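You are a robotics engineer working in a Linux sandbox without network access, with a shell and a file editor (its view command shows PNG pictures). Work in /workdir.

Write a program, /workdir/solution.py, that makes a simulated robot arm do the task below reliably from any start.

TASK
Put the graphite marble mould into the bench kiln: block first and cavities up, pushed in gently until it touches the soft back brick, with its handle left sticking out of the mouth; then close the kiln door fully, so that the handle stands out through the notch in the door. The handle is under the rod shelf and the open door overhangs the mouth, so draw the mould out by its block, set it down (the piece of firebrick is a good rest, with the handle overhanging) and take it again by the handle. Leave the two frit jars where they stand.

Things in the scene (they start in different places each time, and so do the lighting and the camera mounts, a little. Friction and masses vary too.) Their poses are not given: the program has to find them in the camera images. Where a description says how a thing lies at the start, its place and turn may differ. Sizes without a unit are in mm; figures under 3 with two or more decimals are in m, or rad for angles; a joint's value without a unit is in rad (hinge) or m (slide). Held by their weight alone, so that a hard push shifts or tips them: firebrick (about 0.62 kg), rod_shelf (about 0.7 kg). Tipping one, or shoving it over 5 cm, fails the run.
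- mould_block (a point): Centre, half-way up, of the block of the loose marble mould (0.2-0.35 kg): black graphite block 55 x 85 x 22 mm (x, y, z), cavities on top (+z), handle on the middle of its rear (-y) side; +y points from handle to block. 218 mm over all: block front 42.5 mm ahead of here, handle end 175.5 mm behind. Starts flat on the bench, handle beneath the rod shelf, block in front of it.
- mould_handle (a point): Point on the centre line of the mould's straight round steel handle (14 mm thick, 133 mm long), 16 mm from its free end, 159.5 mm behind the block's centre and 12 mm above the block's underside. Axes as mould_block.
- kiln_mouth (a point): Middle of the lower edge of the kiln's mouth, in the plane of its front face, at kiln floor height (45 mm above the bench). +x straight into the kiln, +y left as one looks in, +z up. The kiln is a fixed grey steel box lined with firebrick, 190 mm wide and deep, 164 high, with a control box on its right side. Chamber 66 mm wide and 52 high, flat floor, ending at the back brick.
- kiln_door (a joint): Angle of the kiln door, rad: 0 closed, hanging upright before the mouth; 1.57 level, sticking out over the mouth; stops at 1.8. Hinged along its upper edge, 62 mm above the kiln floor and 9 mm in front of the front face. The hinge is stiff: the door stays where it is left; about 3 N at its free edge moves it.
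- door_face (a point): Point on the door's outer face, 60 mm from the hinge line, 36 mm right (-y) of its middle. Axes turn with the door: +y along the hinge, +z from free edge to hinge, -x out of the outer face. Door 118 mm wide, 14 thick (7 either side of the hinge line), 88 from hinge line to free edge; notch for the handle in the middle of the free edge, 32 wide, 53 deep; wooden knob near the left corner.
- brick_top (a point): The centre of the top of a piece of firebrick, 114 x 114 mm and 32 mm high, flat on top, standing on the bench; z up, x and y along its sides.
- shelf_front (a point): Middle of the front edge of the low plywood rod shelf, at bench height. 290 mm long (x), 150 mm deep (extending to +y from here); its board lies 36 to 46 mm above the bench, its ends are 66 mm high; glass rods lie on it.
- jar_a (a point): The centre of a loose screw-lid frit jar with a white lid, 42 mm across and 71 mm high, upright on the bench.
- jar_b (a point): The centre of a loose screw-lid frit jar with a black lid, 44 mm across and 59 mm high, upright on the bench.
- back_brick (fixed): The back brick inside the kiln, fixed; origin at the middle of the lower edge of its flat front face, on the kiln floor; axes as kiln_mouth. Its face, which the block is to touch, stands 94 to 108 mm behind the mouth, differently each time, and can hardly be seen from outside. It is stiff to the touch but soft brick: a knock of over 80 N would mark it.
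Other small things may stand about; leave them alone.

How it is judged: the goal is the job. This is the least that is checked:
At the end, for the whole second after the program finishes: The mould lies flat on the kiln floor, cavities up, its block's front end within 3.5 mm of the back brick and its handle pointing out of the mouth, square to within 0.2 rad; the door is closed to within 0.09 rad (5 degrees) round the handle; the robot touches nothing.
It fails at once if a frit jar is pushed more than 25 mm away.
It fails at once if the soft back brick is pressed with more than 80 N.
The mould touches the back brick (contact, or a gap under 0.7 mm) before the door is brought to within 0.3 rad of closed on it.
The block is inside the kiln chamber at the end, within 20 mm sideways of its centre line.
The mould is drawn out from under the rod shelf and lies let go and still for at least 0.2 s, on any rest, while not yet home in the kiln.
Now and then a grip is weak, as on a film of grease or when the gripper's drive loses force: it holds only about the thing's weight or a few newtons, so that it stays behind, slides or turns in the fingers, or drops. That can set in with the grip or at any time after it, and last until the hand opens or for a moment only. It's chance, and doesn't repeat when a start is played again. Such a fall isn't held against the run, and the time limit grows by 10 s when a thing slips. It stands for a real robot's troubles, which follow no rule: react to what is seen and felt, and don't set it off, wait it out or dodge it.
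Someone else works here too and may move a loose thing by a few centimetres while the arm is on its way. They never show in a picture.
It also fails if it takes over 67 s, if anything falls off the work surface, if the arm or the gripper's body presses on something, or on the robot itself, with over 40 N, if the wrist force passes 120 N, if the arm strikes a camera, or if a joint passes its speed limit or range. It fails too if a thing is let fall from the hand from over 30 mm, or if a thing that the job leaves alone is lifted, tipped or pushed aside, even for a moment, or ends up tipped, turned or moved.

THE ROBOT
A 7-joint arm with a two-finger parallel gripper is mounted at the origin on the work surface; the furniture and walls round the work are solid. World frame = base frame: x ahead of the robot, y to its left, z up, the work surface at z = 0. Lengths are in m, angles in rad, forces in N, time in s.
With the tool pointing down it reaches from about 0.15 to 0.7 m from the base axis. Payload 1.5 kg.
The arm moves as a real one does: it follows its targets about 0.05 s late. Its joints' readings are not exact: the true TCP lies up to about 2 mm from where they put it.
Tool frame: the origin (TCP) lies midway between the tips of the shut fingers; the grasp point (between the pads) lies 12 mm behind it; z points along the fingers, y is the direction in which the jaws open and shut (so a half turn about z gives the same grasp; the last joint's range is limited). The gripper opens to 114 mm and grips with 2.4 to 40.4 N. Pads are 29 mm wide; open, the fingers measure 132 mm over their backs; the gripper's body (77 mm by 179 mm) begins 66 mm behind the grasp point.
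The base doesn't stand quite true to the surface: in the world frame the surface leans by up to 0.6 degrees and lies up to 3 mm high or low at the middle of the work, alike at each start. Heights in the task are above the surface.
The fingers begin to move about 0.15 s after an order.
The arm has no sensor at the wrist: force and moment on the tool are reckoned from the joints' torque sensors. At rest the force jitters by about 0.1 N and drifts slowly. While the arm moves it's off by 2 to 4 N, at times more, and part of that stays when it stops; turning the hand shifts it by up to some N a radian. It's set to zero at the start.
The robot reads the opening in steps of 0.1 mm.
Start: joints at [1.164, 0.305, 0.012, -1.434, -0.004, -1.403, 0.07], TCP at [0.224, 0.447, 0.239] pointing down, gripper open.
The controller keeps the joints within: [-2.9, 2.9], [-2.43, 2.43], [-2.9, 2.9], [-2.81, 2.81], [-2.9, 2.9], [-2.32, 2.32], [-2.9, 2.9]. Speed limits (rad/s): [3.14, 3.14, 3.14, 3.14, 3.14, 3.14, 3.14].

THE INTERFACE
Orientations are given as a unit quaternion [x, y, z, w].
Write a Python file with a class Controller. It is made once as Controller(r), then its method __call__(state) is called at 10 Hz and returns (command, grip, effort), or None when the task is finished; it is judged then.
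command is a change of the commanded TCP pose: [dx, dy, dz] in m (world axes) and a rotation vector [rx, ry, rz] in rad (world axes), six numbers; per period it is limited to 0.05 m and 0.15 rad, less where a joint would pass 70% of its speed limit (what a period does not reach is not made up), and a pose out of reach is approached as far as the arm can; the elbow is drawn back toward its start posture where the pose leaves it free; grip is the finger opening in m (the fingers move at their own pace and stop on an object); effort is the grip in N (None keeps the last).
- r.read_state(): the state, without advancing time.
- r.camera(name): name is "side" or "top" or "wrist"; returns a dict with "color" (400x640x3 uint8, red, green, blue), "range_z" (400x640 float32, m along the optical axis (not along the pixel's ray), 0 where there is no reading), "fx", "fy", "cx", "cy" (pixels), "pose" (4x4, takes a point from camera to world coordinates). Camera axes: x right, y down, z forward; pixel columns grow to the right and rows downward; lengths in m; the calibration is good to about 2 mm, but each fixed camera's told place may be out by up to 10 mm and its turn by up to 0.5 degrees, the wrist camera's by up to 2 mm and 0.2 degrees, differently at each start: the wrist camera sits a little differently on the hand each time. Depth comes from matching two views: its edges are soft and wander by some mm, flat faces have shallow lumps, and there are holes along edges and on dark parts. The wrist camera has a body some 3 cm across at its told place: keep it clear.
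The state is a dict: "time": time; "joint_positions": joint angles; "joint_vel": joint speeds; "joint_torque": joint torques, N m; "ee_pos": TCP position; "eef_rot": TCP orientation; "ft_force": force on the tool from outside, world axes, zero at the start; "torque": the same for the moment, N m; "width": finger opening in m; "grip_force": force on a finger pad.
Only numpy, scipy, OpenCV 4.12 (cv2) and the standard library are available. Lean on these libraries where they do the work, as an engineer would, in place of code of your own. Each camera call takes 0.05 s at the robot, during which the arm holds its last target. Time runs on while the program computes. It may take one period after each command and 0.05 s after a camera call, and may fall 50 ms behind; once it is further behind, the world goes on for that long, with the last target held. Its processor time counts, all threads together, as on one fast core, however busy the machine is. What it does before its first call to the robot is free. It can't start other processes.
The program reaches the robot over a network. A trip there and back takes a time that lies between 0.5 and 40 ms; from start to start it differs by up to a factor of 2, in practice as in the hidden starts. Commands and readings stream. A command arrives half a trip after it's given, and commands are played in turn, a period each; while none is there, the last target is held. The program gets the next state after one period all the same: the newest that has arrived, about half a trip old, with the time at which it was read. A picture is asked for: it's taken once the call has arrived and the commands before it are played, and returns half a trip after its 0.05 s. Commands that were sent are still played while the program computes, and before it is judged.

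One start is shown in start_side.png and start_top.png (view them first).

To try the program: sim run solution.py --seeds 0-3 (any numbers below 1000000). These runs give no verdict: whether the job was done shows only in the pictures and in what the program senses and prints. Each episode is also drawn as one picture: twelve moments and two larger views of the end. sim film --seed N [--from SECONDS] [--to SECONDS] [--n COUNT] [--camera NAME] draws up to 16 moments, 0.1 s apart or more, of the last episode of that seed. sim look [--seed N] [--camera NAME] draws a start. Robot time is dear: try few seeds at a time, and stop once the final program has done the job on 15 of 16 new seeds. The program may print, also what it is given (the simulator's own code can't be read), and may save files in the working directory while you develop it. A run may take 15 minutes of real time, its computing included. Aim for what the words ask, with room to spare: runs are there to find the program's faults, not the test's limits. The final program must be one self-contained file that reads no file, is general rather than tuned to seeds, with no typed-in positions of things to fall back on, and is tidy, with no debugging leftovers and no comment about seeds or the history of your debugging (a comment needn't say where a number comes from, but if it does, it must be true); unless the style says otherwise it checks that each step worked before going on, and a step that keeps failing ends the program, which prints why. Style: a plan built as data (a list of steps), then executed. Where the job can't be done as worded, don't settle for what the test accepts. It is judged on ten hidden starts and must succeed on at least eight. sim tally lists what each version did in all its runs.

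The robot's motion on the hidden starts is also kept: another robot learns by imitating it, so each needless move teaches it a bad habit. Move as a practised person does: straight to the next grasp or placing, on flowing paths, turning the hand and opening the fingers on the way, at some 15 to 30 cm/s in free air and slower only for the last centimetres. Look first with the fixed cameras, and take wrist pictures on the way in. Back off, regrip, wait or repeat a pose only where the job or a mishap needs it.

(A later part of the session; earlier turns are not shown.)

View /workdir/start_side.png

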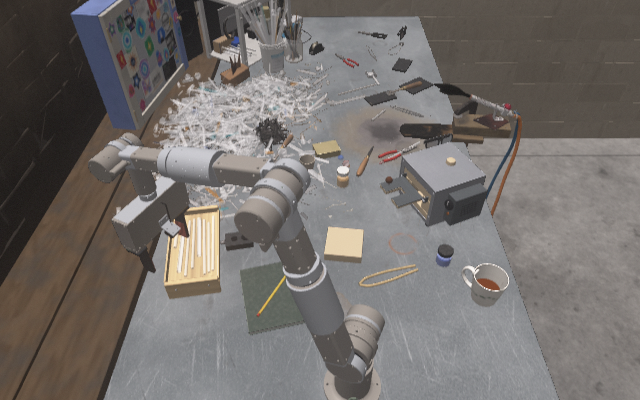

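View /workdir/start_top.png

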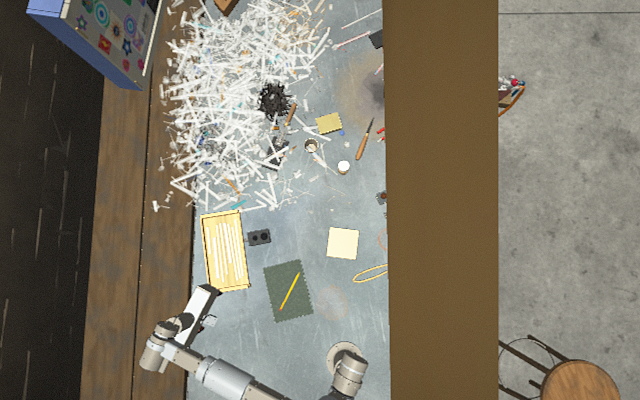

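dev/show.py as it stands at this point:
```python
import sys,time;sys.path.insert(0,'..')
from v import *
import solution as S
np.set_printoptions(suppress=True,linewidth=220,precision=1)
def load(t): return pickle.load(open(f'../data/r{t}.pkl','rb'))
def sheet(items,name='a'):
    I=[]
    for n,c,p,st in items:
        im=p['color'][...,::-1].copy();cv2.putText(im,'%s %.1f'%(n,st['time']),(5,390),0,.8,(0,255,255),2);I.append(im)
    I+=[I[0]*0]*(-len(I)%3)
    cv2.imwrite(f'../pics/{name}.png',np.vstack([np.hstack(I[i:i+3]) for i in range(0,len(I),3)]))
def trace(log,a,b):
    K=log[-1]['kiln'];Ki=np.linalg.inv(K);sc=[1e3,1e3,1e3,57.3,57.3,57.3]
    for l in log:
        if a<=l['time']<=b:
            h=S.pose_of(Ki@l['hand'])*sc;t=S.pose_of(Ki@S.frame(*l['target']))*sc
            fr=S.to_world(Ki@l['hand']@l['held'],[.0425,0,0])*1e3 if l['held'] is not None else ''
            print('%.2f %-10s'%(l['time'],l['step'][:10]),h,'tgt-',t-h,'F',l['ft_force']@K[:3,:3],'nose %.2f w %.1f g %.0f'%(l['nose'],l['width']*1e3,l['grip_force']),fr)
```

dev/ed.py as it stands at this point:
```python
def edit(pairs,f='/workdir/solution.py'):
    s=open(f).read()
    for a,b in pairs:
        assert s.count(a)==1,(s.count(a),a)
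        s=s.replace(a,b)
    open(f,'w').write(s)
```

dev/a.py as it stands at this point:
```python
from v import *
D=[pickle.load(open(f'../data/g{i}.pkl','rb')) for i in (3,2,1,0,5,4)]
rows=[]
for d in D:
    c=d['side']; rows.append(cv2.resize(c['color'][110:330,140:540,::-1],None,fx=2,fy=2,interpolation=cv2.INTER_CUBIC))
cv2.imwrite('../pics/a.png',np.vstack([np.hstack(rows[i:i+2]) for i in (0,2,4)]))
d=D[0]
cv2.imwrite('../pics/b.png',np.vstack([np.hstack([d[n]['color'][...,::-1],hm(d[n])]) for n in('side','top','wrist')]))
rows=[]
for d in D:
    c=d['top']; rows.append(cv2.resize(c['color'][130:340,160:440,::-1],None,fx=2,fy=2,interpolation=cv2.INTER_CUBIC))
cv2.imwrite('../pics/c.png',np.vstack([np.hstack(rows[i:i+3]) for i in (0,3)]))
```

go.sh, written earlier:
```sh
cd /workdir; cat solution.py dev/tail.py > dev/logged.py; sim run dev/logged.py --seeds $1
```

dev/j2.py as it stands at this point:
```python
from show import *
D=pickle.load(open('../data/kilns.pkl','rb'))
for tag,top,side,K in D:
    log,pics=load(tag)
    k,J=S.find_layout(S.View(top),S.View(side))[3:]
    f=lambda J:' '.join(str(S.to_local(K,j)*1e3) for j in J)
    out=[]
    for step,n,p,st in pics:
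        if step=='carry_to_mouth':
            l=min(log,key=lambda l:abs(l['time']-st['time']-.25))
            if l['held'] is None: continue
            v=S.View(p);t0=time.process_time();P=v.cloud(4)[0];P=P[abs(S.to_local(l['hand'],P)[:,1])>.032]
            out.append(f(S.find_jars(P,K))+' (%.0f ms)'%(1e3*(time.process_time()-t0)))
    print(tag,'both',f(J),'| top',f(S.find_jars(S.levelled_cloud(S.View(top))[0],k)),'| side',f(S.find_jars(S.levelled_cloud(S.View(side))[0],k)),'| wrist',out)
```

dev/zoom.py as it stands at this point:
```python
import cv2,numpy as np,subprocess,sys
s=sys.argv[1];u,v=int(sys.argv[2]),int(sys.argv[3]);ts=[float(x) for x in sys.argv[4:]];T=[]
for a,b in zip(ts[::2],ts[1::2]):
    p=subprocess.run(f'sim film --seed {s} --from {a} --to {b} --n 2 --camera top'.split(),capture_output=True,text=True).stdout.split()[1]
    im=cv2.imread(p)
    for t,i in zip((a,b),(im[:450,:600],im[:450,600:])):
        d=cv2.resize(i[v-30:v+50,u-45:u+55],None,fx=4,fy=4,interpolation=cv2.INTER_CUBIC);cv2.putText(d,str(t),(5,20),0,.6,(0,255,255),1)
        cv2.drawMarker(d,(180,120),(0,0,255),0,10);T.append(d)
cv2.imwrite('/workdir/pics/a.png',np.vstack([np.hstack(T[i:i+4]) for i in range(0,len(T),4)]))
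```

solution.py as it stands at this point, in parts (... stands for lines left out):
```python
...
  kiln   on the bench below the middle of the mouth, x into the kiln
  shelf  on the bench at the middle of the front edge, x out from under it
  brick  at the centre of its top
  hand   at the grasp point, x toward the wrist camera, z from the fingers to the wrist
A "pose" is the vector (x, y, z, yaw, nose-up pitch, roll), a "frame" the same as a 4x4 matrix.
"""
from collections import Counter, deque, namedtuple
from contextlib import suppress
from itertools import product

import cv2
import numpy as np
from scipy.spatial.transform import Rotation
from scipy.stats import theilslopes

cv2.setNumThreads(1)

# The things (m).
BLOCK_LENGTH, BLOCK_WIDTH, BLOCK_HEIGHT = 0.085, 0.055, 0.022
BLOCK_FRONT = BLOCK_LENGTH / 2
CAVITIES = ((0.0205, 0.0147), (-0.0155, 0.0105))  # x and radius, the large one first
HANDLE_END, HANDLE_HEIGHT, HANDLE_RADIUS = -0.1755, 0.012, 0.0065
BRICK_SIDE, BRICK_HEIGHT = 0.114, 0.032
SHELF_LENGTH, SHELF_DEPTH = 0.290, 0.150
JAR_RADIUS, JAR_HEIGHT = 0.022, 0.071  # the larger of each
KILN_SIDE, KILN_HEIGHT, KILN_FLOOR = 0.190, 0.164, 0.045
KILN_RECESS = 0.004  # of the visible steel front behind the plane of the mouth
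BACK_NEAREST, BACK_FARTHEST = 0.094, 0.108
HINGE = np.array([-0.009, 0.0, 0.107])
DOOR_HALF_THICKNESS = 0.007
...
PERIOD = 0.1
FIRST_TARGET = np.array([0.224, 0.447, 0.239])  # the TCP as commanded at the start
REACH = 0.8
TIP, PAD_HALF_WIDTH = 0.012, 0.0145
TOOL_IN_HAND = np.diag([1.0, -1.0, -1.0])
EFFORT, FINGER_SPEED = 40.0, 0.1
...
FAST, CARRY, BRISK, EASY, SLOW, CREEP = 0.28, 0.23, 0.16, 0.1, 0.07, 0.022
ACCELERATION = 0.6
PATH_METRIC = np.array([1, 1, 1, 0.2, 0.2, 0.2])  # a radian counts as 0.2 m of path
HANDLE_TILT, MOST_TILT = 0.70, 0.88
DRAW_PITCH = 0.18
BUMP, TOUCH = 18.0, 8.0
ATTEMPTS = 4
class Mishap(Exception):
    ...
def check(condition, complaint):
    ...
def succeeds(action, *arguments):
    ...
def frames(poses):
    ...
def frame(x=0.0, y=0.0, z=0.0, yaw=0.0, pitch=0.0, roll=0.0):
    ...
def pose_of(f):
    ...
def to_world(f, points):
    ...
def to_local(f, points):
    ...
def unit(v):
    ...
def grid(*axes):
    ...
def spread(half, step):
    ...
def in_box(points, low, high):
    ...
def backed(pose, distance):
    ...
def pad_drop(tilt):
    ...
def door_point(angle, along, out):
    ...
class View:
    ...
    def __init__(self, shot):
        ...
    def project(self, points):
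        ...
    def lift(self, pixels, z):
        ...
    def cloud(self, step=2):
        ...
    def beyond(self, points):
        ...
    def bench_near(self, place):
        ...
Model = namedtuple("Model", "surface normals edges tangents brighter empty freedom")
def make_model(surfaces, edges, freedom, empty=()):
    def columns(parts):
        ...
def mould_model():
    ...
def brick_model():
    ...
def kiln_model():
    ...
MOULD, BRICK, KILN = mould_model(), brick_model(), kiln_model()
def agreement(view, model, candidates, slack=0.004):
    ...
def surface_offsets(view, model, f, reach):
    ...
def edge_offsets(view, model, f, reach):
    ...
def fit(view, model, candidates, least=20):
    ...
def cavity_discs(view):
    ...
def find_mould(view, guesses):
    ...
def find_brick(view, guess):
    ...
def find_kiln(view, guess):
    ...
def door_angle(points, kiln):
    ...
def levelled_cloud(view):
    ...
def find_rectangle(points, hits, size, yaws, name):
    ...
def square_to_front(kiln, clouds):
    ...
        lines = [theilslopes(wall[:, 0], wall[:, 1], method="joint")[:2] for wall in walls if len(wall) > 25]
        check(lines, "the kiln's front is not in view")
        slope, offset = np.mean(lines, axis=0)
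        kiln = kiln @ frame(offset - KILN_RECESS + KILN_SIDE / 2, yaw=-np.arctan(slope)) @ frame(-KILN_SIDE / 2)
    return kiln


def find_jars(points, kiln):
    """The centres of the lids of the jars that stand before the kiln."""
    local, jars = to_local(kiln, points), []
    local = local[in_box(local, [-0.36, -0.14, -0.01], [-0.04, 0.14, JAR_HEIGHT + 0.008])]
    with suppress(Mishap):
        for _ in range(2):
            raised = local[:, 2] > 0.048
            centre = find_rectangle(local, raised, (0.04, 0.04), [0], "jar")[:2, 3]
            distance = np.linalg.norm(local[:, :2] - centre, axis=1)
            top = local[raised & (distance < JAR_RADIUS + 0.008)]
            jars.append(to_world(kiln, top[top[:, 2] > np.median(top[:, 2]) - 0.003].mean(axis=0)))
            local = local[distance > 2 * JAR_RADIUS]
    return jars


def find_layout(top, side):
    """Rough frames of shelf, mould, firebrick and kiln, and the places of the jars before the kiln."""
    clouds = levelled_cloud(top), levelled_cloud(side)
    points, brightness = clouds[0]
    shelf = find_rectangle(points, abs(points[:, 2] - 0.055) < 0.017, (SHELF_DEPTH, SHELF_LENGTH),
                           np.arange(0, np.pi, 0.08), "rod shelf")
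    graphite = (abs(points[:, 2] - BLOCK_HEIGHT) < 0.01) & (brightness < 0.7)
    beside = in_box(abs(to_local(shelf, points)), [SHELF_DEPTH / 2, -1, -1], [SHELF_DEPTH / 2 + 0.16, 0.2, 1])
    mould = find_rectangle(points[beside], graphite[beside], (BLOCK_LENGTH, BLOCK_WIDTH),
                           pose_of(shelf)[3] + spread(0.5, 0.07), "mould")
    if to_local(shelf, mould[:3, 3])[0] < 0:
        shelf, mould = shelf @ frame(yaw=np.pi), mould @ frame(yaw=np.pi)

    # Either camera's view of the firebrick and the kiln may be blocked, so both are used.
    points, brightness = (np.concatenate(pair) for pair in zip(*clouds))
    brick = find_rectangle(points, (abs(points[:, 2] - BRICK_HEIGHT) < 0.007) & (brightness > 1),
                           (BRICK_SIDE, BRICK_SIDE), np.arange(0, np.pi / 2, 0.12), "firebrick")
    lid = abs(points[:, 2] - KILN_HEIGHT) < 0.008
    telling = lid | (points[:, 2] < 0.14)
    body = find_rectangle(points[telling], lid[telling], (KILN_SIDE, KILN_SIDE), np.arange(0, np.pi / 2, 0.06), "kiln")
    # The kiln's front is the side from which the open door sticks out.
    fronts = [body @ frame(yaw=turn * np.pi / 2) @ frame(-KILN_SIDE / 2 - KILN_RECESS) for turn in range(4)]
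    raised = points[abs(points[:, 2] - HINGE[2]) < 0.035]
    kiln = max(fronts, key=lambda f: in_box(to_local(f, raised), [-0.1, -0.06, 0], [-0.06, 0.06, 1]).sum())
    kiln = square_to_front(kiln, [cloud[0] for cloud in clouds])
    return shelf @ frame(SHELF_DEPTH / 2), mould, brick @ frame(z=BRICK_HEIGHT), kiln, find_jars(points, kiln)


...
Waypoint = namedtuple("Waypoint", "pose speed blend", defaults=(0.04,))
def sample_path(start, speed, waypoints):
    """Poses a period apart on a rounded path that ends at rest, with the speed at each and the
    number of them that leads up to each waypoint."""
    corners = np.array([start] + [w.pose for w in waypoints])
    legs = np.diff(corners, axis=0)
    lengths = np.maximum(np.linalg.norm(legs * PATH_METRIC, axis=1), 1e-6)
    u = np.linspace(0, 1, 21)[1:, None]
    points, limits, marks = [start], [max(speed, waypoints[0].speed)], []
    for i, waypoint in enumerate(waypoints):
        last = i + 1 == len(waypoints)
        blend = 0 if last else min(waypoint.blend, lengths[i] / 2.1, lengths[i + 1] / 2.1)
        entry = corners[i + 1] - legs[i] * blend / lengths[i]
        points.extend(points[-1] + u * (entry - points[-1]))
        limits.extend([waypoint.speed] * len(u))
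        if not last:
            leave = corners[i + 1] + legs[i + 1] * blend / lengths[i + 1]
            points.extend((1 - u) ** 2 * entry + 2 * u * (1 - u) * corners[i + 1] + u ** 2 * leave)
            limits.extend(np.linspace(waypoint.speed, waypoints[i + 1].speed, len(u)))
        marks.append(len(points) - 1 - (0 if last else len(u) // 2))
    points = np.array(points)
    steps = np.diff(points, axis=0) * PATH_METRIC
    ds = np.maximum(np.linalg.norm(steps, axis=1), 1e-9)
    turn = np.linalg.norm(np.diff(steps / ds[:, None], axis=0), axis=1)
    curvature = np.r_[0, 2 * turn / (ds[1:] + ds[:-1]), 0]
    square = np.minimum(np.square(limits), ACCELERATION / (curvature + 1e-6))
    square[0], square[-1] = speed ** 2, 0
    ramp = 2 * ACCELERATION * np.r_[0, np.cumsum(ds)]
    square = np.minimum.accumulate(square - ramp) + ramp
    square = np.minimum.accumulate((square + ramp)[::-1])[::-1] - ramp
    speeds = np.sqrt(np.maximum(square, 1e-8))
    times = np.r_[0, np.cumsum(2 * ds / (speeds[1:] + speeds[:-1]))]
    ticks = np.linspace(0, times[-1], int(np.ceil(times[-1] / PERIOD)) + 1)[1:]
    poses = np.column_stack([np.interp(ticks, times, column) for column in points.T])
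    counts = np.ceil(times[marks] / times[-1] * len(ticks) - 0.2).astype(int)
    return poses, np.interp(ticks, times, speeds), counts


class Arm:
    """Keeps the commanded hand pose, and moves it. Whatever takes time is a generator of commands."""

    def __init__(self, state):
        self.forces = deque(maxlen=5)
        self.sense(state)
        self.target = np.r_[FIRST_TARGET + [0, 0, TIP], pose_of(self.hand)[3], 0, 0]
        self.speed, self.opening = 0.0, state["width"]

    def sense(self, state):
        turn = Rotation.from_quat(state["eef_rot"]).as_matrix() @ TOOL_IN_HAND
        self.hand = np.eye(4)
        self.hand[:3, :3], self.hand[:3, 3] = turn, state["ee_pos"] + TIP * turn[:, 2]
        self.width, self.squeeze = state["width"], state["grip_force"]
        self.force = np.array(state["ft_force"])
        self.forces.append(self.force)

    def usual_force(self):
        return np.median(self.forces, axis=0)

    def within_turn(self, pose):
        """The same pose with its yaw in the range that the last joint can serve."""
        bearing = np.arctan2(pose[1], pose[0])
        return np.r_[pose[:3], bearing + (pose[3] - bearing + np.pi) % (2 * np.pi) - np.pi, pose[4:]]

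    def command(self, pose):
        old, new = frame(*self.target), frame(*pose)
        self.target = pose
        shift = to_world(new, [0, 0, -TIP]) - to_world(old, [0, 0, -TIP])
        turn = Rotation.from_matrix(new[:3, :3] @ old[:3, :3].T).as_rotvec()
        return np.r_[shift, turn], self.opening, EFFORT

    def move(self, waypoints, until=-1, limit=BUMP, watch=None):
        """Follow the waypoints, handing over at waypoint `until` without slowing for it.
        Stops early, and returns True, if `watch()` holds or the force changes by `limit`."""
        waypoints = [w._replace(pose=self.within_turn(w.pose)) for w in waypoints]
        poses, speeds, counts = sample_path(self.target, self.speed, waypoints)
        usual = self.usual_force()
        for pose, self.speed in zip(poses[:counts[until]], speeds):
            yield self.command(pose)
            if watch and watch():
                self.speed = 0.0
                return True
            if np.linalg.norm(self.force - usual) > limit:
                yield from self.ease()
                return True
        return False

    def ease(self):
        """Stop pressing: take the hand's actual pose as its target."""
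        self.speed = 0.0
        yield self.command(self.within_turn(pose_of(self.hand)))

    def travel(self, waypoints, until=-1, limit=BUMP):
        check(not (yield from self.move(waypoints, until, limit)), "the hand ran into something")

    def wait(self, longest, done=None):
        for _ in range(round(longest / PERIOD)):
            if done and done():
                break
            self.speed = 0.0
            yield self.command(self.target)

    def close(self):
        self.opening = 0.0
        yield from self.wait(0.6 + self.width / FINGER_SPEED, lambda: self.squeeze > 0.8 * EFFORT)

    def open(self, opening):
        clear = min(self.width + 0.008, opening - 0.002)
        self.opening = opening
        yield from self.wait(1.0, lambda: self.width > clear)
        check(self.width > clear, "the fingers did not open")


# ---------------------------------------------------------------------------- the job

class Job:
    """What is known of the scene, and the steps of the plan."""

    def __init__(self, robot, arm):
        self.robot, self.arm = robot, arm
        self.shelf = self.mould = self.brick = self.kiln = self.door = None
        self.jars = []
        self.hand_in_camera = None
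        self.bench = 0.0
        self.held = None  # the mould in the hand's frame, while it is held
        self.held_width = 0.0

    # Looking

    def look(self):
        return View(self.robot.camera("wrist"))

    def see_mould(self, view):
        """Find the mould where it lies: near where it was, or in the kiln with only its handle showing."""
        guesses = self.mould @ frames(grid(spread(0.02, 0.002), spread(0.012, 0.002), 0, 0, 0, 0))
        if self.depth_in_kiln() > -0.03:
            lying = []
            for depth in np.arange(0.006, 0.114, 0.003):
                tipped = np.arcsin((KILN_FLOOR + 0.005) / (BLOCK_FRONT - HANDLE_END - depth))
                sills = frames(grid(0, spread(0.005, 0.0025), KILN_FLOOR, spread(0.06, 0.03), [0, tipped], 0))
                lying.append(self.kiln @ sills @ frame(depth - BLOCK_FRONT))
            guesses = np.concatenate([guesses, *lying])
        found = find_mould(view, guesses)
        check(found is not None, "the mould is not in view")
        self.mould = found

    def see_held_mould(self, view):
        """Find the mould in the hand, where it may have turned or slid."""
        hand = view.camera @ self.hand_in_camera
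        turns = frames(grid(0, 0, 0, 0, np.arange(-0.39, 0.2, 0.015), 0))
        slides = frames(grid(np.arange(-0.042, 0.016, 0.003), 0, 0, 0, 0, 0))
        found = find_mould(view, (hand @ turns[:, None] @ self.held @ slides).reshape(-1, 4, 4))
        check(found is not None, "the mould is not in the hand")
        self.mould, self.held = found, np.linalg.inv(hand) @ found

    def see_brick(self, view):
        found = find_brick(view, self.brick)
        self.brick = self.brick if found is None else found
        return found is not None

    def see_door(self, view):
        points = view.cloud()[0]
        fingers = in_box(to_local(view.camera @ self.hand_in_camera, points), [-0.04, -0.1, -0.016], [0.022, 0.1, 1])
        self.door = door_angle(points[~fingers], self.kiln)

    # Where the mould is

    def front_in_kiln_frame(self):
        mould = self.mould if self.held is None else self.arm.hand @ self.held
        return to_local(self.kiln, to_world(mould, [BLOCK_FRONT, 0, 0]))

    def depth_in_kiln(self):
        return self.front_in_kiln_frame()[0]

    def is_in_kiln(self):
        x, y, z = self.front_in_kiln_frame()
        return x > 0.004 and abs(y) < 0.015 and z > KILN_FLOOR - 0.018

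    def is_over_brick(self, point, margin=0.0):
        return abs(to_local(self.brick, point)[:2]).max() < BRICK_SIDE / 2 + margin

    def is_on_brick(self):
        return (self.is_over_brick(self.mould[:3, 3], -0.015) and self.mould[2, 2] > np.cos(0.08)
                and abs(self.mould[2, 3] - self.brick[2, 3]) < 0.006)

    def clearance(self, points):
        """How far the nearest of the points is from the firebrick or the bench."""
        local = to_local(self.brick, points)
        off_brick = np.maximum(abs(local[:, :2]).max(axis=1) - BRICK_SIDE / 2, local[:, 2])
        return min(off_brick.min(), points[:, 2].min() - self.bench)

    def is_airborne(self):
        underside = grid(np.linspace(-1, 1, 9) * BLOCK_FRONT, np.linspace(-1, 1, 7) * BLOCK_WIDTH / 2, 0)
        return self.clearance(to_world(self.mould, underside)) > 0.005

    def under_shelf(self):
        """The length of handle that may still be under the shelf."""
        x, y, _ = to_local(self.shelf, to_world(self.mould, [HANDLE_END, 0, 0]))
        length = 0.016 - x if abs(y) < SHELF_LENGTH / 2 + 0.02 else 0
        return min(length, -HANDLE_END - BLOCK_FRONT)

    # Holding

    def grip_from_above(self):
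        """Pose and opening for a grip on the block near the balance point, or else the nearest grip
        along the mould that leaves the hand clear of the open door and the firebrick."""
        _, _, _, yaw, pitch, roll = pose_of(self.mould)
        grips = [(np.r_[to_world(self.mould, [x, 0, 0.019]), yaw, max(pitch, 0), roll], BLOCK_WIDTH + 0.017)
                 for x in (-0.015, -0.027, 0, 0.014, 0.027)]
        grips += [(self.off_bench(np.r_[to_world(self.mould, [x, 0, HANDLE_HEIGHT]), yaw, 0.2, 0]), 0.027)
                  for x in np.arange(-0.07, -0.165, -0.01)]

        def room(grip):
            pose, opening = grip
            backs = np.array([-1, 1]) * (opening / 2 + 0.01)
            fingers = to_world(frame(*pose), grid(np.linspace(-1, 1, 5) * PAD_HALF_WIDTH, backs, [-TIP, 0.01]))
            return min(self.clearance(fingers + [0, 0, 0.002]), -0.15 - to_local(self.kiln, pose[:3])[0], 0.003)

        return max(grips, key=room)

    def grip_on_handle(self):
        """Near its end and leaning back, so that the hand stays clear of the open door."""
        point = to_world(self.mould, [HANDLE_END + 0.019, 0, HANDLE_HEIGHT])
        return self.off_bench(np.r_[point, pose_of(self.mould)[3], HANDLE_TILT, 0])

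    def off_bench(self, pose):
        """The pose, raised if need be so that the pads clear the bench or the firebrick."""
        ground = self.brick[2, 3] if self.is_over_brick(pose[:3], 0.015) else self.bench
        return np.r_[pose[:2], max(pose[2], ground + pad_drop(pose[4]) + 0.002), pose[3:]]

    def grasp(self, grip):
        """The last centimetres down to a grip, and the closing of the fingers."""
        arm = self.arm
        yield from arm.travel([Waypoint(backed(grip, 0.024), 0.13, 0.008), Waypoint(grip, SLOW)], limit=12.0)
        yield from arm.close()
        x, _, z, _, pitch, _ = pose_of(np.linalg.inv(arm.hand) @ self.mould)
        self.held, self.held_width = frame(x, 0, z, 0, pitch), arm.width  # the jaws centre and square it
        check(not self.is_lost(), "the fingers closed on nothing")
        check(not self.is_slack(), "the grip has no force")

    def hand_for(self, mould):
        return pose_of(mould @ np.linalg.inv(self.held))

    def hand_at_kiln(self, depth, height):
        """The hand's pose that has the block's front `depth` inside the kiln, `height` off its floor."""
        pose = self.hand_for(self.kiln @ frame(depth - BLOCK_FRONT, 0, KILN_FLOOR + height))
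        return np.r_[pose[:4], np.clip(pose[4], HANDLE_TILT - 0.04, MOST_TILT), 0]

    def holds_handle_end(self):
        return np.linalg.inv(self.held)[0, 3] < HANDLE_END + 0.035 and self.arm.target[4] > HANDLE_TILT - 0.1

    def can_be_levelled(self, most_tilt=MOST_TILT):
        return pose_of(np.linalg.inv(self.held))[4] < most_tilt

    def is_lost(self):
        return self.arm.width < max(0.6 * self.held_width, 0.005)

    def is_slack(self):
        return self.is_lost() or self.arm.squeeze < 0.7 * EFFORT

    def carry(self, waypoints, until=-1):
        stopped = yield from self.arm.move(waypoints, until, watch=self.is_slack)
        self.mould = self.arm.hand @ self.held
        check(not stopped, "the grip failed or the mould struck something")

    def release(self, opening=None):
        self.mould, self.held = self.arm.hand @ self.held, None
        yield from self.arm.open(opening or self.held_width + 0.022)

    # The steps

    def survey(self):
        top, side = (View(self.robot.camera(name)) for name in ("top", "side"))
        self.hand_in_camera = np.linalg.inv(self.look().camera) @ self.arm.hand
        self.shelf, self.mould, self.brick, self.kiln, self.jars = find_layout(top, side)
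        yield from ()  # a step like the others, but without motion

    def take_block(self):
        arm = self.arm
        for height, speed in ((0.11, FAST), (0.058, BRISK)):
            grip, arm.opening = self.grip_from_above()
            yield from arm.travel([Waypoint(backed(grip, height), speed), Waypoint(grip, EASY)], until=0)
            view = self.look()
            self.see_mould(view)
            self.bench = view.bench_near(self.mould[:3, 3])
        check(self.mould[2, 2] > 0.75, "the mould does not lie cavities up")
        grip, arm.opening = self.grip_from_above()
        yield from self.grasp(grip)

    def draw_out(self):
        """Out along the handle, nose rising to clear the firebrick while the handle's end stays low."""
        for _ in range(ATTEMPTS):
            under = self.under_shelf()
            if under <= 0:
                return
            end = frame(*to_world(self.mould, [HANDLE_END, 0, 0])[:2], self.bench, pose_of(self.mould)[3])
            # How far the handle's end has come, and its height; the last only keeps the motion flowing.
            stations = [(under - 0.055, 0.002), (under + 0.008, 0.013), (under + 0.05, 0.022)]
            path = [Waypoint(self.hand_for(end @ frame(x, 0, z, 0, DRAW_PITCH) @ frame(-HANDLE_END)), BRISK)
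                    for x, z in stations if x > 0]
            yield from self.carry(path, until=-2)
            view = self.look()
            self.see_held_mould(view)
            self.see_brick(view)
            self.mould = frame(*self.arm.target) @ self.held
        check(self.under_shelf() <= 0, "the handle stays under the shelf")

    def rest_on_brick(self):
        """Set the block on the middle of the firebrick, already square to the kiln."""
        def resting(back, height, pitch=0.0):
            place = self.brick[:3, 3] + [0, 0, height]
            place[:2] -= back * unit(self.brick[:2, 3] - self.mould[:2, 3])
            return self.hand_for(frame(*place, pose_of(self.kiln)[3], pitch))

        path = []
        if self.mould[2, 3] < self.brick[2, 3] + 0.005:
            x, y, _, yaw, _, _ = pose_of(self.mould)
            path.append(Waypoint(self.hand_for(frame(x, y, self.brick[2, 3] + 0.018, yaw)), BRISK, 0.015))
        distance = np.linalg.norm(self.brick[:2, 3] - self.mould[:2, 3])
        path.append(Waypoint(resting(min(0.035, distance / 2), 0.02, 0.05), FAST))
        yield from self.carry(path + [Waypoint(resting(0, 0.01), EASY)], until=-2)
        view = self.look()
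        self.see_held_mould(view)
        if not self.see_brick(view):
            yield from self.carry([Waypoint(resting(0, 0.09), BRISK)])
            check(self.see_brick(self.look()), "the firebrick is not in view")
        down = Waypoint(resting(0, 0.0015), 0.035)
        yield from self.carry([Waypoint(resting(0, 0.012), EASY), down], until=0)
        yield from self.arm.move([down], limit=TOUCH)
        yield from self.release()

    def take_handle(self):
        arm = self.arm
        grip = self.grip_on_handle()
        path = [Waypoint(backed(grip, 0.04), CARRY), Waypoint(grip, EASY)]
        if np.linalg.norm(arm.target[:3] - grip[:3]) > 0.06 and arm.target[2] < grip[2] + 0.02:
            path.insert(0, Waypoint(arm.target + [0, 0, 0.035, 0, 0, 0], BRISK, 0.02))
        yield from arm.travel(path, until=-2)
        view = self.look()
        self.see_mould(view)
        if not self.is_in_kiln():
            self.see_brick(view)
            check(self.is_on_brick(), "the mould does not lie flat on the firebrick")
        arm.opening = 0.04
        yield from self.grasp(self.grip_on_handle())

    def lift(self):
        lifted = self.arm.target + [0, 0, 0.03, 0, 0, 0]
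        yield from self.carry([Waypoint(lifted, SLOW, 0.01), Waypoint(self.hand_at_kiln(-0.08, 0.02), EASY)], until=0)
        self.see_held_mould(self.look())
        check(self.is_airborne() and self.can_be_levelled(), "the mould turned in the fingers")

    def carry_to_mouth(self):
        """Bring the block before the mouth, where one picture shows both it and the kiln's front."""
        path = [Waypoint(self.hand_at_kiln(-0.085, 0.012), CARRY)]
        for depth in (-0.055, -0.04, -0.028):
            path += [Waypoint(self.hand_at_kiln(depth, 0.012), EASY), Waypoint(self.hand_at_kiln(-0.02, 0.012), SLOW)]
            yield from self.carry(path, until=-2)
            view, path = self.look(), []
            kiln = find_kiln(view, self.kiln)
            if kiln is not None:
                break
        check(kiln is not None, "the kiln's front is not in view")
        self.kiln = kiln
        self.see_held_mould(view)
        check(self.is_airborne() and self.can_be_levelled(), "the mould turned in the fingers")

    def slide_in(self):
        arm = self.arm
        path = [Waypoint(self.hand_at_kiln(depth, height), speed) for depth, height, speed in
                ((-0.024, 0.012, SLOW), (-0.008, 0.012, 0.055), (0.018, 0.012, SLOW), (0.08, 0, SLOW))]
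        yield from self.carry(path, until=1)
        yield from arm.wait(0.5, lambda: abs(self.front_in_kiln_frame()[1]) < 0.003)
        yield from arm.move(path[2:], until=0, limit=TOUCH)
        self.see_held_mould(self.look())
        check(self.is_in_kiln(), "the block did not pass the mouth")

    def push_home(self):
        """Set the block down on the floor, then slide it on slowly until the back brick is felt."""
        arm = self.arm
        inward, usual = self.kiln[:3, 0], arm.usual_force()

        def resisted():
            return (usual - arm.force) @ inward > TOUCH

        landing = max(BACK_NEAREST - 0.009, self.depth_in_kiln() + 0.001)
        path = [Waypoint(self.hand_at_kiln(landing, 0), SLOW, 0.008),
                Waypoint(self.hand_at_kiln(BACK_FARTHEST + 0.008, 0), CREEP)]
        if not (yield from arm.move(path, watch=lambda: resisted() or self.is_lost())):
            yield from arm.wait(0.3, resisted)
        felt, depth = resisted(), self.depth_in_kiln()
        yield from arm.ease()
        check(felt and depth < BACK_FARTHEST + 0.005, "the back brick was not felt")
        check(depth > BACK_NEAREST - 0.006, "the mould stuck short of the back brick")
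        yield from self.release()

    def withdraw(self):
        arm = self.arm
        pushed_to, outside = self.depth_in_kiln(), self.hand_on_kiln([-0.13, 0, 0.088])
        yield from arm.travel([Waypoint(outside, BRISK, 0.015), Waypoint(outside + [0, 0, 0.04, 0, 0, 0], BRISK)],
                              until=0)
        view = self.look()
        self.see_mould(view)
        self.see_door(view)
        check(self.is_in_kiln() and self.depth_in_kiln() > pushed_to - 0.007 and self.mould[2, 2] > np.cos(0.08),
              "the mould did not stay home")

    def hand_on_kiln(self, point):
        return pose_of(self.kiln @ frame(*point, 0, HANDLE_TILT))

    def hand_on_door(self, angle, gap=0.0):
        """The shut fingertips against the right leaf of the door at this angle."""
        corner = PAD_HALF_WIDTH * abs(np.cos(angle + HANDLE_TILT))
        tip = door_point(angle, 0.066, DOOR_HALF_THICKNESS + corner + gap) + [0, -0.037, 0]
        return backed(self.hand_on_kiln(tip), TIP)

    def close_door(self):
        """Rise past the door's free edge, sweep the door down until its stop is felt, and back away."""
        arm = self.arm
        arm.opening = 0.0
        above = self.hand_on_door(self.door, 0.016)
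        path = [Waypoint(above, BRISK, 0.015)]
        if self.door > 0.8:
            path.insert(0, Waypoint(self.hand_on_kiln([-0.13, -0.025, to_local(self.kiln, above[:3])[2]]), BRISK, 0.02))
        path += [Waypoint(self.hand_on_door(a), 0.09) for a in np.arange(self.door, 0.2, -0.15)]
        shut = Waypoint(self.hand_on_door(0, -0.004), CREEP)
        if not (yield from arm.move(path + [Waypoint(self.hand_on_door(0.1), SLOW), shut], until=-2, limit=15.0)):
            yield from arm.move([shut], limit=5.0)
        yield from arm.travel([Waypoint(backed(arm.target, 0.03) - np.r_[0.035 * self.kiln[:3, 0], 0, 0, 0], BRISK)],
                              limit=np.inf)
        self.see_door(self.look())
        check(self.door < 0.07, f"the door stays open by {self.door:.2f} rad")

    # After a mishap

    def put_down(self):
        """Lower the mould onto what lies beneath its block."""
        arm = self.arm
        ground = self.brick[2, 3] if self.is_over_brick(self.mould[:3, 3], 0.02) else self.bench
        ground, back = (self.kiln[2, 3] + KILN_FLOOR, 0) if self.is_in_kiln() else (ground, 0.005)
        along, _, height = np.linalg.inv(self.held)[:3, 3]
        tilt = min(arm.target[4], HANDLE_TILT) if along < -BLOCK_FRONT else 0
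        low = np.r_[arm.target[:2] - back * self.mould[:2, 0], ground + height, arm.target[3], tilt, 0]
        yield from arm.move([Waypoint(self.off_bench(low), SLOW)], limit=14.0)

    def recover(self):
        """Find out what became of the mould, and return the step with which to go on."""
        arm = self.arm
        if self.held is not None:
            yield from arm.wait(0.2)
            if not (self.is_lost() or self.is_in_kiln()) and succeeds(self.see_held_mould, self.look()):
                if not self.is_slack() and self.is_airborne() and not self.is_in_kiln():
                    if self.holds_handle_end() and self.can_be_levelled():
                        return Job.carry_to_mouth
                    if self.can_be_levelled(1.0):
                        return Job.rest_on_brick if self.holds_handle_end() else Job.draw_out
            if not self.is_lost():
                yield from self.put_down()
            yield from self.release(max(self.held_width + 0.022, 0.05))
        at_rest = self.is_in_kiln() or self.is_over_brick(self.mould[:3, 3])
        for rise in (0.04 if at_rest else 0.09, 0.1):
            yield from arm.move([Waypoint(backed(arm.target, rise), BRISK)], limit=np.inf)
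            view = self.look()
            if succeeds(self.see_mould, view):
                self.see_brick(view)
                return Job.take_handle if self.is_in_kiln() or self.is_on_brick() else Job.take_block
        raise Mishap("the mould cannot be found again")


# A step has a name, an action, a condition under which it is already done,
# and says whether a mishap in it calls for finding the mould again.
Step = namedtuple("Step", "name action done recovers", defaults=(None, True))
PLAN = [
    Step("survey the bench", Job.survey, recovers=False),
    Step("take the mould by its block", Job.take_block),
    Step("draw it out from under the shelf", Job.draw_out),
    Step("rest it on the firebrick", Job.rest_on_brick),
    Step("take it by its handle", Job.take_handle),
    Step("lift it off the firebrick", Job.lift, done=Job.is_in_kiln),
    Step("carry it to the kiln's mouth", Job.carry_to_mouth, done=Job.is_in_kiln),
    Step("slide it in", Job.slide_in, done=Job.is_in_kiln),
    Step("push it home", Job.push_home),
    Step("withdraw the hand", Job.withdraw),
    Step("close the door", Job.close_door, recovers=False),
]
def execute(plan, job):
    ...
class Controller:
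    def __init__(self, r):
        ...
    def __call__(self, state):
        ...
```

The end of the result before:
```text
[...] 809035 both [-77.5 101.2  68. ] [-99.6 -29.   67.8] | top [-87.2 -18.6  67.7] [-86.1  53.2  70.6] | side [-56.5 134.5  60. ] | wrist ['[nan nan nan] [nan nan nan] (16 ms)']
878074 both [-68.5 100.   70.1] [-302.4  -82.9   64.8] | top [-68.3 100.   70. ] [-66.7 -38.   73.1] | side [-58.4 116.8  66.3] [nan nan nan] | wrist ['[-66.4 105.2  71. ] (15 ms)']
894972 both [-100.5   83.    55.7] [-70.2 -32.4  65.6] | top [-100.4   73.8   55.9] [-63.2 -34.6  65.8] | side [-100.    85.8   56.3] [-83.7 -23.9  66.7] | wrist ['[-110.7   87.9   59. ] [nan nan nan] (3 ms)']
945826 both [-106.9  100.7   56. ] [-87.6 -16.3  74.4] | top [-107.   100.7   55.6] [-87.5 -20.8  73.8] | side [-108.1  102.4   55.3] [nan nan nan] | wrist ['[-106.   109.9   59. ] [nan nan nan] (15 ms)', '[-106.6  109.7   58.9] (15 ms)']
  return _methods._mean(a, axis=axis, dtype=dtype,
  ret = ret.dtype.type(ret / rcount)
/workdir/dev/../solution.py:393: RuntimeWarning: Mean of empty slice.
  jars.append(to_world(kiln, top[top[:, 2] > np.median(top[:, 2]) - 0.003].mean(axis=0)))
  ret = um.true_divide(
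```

```bash
cd /workdir/dev && python3 - <<'E'
import re
s=open('../solution.py').read()
a=s.index('def find_jars');b=s.index('def find_layout')
s=s[:a]+'''def find_jars(points, kiln):
    """The centres of the lids that stand before the kiln: flat, well filled discs at a jar's height."""
    cell, local = 0.005, to_local(kiln, points)
    local = local[in_box(local, [-0.36, -0.15, 0.048], [-0.04, 0.15, JAR_HEIGHT + 0.008])]
    local = local[np.unique(np.rint(local[:, :2] / cell), axis=0, return_index=True)[1]]
    jars = []
    while len(local):
        level = abs(local[:, 2] - local[:, 2, None]) < 0.004
        discs = level & (cdist(local[:, :2], local[:, :2]) < JAR_RADIUS + cell)
        lid = local[discs[discs.sum(axis=1).argmax()]]
        if len(lid) < LEAST:
            break
        jars.append(to_world(kiln, lid.mean(axis=0))); COUNTS.append(len(lid))
        local = local[np.linalg.norm(local - lid.mean(axis=0), axis=1) > 2 * JAR_RADIUS]
    return jars


'''+s[b:]
s=s.replace("from contextlib import suppress\n","").replace("from scipy.spatial.transform","from scipy.spatial.distance import cdist\nfrom scipy.spatial.transform")
s=s.replace("find_jars(points, kiln)\n","find_jars(clouds[0][0], kiln)\n")
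open('../solution.py','w').write(s)
E
cat > j2.py <<'E'
from show import *
D=pickle.load(open('../data/kilns.pkl','rb'));S.LEAST=16;S.COUNTS=[]
for tag,top,side,K in D:
    log,pics=load(tag)
    k,J=S.find_layout(S.View(top),S.View(side))[3:]
    def f(P,k):
        S.COUNTS.clear();J=S.find_jars(P,k)
        return ' '.join('%s#%d'%((S.to_local(K,j)*1e3).round().astype(int),c) for j,c in zip(J,S.COUNTS))
    out=[]
    for step,n,p,st in pics:
        if step=='carry_to_mouth':
            l=min(log,key=lambda l:abs(l['time']-st['time']-.25))
            if l['held'] is None: continue
            v=S.View(p);hic=np.linalg.inv(pics[2][2]['pose'])@log[0]['hand'];t0=time.process_time();P=v.cloud(4)[0];P=P[abs(S.to_local(v.camera@hic,P)[:,1])>.032]
            out.append(f(P,K)+' %.0fms'%(1e3*(time.process_time()-t0)))
    print(tag,'top',f(S.levelled_cloud(S.View(top))[0],k),'| side',f(S.levelled_cloud(S.View(side))[0],k),'| wrist',out)
E
python3 j2.py
```

```text
011156 top  | side  | wrist [' 2ms', ' 2ms']
012963 top [-71 135  54]#23 | side [-80 131  53]#19 | wrist ['[-72 136  59]#55 2ms']
015190 top  | side [-124  146   57]#22 | wrist [' 2ms', ' 2ms']
079121 top [-109  142   71]#31 | side [-116  141   63]#29 | wrist [' 2ms', '[-112  137   71]#47 2ms']
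094047 top [-97 136  55]#23 | side [-116  141   48]#16 | wrist ['[-106  135   59]#60 10ms']
099930 top  | side  | wrist [' 2ms']
165916 top  | side  | wrist [' 2ms']
169680 top [-101  122   64]#32 | side [-111  115   64]#33 | wrist [' 2ms', '[-109  124   71]#61 2ms']
183187 top  | side  | wrist [' 2ms']
274773 top  | side  | wrist [' 2ms']
284753 top  | side  | wrist [' 2ms', ' 2ms']
325113 top [-134   43   65]#35 | side [-135   48   63]#31 | wrist ['[-126   60   71]#60 2ms']
351337 top  | side  | wrist [' 3ms']
427066 top [-212   87   59]#28 | side [-190   80   56]#26 | wrist ['[-193   90   58]#35 2ms']
436189 top  | side  | wrist [' 2ms', ' 2ms']
530514 top [-130  128   69]#37 | side [-142  129   67]#34 | wrist [' 2ms', ' 2ms', ' 2ms', '[-129  120   71]#65 2ms']
533030 top  | side  | wrist [' 2ms', ' 2ms']
564833 top  | side  | wrist [' 2ms', ' 2ms']
566133 top  | side  | wrist [' 2ms', '[-184  146   58]#21 2ms']
612952 top  | side [-130  148   58]#22 | wrist [' 2ms', ' 2ms']
644381 top  | side  | wrist [' 2ms']
743032 top [-139  100   65]#36 | side [-138   97   69]#28 | wrist ['[-139  100   71]#65 2ms']
766968 top [-107  115   66]#30 | side [-98  97  69]#20 | wrist [' 2ms', '[-98 104  71]#59 2ms']
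769362 top  | side  | wrist [' 2ms', '[-95 141  58]#36 2ms']
783291 top  | side  | wrist [' 2ms']
809035 top  | side  | wrist ['[-66 146  71]#18 2ms']
878074 top [-67 101  70]#33 | side  | wrist ['[-64 106  71]#56 2ms']
894972 top [-102   76   55]#33 | side [-102   88   54]#29 | wrist ['[-109   89   59]#64 2ms']
945826 top [-106  102   55]#34 | side [-107  104   56]#26 | wrist ['[-105  111   59]#66 2ms', '[-105  110   59]#60 2ms']
```

```bash
cd /workdir/dev && python3 - <<'E'
from ed import edit
edit([
("len(lid) < LEAST:","len(lid) < 16:"),
("; COUNTS.append(len(lid))",""),
("flat, well filled discs at a jar's height","flat discs at a jar's height"),
('''    kiln = square_to_front(kiln, [cloud[0] for cloud in clouds])
    return shelf @ frame(SHELF_DEPTH / 2), mould, brick @ frame(z=BRICK_HEIGHT), kiln, find_jars(clouds[0][0], kiln)
''','''    kiln = square_to_front(kiln, [cloud[0] for cloud in clouds])
    jars = [jar for cloud in clouds for jar in find_jars(cloud[0], kiln)]
    return shelf @ frame(SHELF_DEPTH / 2), mould, brick @ frame(z=BRICK_HEIGHT), kiln, jars
'''),
('''    def see_door(self, view):
''','''    def see_jars(self, view):
        points = view.cloud(4)[0]
        beside_mould = abs(to_local(self.mould, points)[:, 1]) > BLOCK_WIDTH / 2 + 0.004
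        self.jars = find_jars(points[beside_mould], self.kiln) or self.jars

    def see_door(self, view):
'''),
('''    def is_airborne(self):
''','''    def jar_clearance(self, points):
        """How far the nearest of the points is from a jar, seen from above."""
        return min((cdist(points[:, :2], [jar[:2]]).min() - JAR_RADIUS for jar in self.jars), default=np.inf)

    def is_airborne(self):
'''),
("leaves the hand clear of the open door and the firebrick.","leaves the hand clear of the open door, the firebrick and the jars."),
('''            return min(self.clearance(fingers + [0, 0, 0.002]), -0.15 - to_local(self.kiln, pose[:3])[0], 0.003)
''','''            off_door = -0.15 - to_local(self.kiln, pose[:3])[0]
            return min(self.clearance(fingers + [0, 0, 0.002]), self.jar_clearance(fingers), off_door, 0.003)
'''),
('''    def hand_at_kiln(self, depth, height):
        """The hand's pose that has the block's front `depth` inside the kiln, `height` off its floor."""
        pose = self.hand_for(self.kiln @ frame(depth - BLOCK_FRONT, 0, KILN_FLOOR + height))
''','''    def mould_at_kiln(self, depth, height):
        """The mould's frame with its front `depth` inside the kiln, `height` off its floor. It is square to
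        the kiln, or slanted as far as the chamber allows to swing its rear away from a jar in the way."""
        inside = np.clip(depth, 0, BLOCK_LENGTH)
        pivot, most = max(depth, 0) - inside / 2, 0.0044 / max(inside, 0.018)
        gap = np.interp(depth, [-0.055, -0.025], [0.02, 0.007])  # wide until the jars are seen from close by
        berth = BLOCK_WIDTH / 2 + gap + JAR_RADIUS
        slants = [np.sign(y) * max(berth - abs(y), 0) / (pivot - x)
                  for x, y, _ in (to_local(self.kiln, jar) for jar in self.jars)]
        slant = np.clip(max(slants, key=abs, default=0), -most, most)
        return self.kiln @ frame(pivot, 0, KILN_FLOOR + height, slant) @ frame(depth - pivot - BLOCK_FRONT)

    def hand_at_kiln(self, depth, height):
        pose = self.hand_for(self.mould_at_kiln(depth, height))
'''),
('''        check(self.is_airborne() and self.can_be_levelled(), "the mould turned in the fingers")

    def slide_in''','''        check(self.is_airborne() and self.can_be_levelled(), "the mould turned in the fingers")
        self.see_jars(view)
        backs = grid(HANDLE_END + np.arange(-0.01, 0.04, 0.005), [-0.016, 0, 0.016], 0)  # of the gripping fingers
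        passage = [to_world(self.mould_at_kiln(depth, 0), backs) for depth in np.arange(-0.02, BACK_FARTHEST, 0.02)]
        check(self.jar_clearance(np.vstack(passage)) > 0, "a frit jar leaves no room for the fingers")

    def slide_in'''),
("where one picture shows both it and the kiln's front.","where one picture shows it, the kiln's front and the jars."),
('''        pushed_to, outside = self.depth_in_kiln(), self.hand_on_kiln([-0.13, 0, 0.088])
''','''        pushed_to = self.depth_in_kiln()
        outside = self.hand_on_kiln([-0.13, to_local(self.kiln, arm.target[:3])[1], 0.088])
'''),
])
E
awk 'length>120' ../solution.py
python3 - <<'E'
from show import *
log,pics=load('325113')
hic=np.linalg.inv(pics[2][2]['pose'])@log[0]['hand'];cam=np.linalg.inv(hic)[:3,3];print('camera in hand',cam*1e3)
K=log[-1]['kiln'];Ki=np.linalg.inv(K)
for st in ('push_home','withdraw','close_door'):
    L=[l for l in log if l['step']==st]
    print(st,'body corner min z',min(S.to_world(Ki@l['hand'],[-.0385,0,.066])[2] for l in L)*1e3,'camera max x',max(S.to_world(Ki@l['hand'],cam)[0] for l in L)*1e3, S.to_world(Ki@L[len(L)*3//4]['hand'],cam)*1e3)
j=S.Job(None,None);j.kiln=np.eye(4)
for jar in ([-.133,.043,.07],[-.11,.03,.07],[-.2,.03,.07],[-.2,.06,.07],[-.1,.075,.06]):
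    j.jars=[np.array(jar)]
    backs=S.grid(S.HANDLE_END+np.arange(-.01,.04,.005),[-.016,0,.016],0)
    print(jar,[round(S.pose_of(j.mould_at_kiln(d,0))[3],3).item() for d in(-.085,-.055,-.024,-.008,.018,.05,.085,.116)],j.jar_clearance(np.vstack([S.to_world(j.mould_at_kiln(d,0),backs) for d in np.arange(-.02,.108,.02)]))*1e3)
E
```

```text
camera in hand [ 66.8 -10.3 152.7]
push_home body corner min z 79.8549557282765 camera max x -144.20401706366994 [-144.9  -10.3  214.6]
withdraw body corner min z 80.50416880219393 camera max x -139.08120876172828 [-149.   -12.1  221.4]
close_door body corner min z 75.63029561301707 camera max x -82.37366549577852 [-82.4 -46.3 209.7]
[-0.133, 0.043, 0.07] [0.199, 0.199, 0.102, 0.102, 0.095, 0.085, 0.052, 0.052] 14.522459252892222
[-0.11, 0.03, 0.07] [0.244, 0.244, 0.241, 0.241, 0.223, 0.088, 0.052, 0.052] 0.20082406517768492
[-0.2, 0.03, 0.07] [0.198, 0.198, 0.133, 0.133, 0.127, 0.088, 0.052, 0.052] 16.679891643060564
[-0.2, 0.06, 0.07] [0.048, 0.048, 0.0, 0.0, 0.0, 0.0, 0.0, 0.0] 22.045431091090478
[-0.1, 0.075, 0.06] [0.0, 0.0, 0.0, 0.0, 0.0, 0.0, 0.0, 0.0] 37.033888572581766
```

```bash
cd /workdir && sed -i 's/door_point(angle, 0.066,/door_point(angle, 0.06,/' solution.py && bash dev/go.sh 205 | cut -c1-120; sim tally | tail -1
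mkdir -p pics/scan; for s in $(seq 300 389); do p=$(sim look --seed $s --camera top | awk '{print $2}'); mv $p pics/scan/$s.png; done
python3 - <<'E'
import cv2,numpy as np
T=[]
for s in range(300,390):
    d=cv2.resize(cv2.imread(f'pics/scan/{s}.png')[130:220,310:410],None,fx=1.7,fy=1.7,interpolation=cv2.INTER_CUBIC);cv2.putText(d,str(s),(3,148),0,.5,(0,255,255),1);T.append(d)
cv2.imwrite('pics/a.png',np.vstack([np.hstack(T[i:i+10]) for i in range(0,90,10)]))
E
```

View /workdir/pics/a.png

```text
seed 205: ran (20.47 s, 0.12 s of it while the program computed)
  peaks (forces smoothed over 0.04 s; joint_speed as a share of its limit): {'wrist_N': 12.13, 'joint_speed': 0.36}
  printed:
    Done: block 98 mm into the kiln, door at 0.01 rad.
    325113
      0.0 survey          front [-415.5  -73.5    0. ] ypr [ 9. -0.  0.] door 0.000
      4.2 take_block      front [-413.8  -76.5    0.9] ypr [ 7.6 -0.5 -0.3] door 0.000
      5.3 draw_out        front [-284.7  -58.4   52.8] ypr [ 7.9 10.2  0.5] door 0.000
      7.1 rest_on_brick   front [-159.6 -181.8   37.3] ypr [-0.1 -0.1  0.5] door 0.000
      9.7 take_handle     front [-158.  -185.2   35.2] ypr [-0.2  0.2  0.1] door 0.000
     10.2 lift            front [-159.8 -184.7   58. ] ypr [-0.1 -0.4 -0.1] door 0.000
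     11.4 carry_to_mouth  front [-59.4  -6.3  54.1] ypr [11.9 -0.  -0.1] door 0.000
     12.8 slide_in        front [12.2  0.2 54.4] ypr [ 4.6 -0.2 -0.1] door 0.000
     15.3 push_home       front [99.9  6.4 42.8] ypr [ 3.1 -0.3  0.6] door 0.000
     15.8 withdraw        front [98.   3.9 44.1] ypr [ 2.3 -0.2  0.7] door 1.508
     19.1 close_door      front [98.   3.9 44.1] ypr [ 2.3 -0.2  0.7] door 0.014
seed 205 drawn, picture: /workdir/pics/film_67_205.png
1 run
The program as it stands hasn't run.
```

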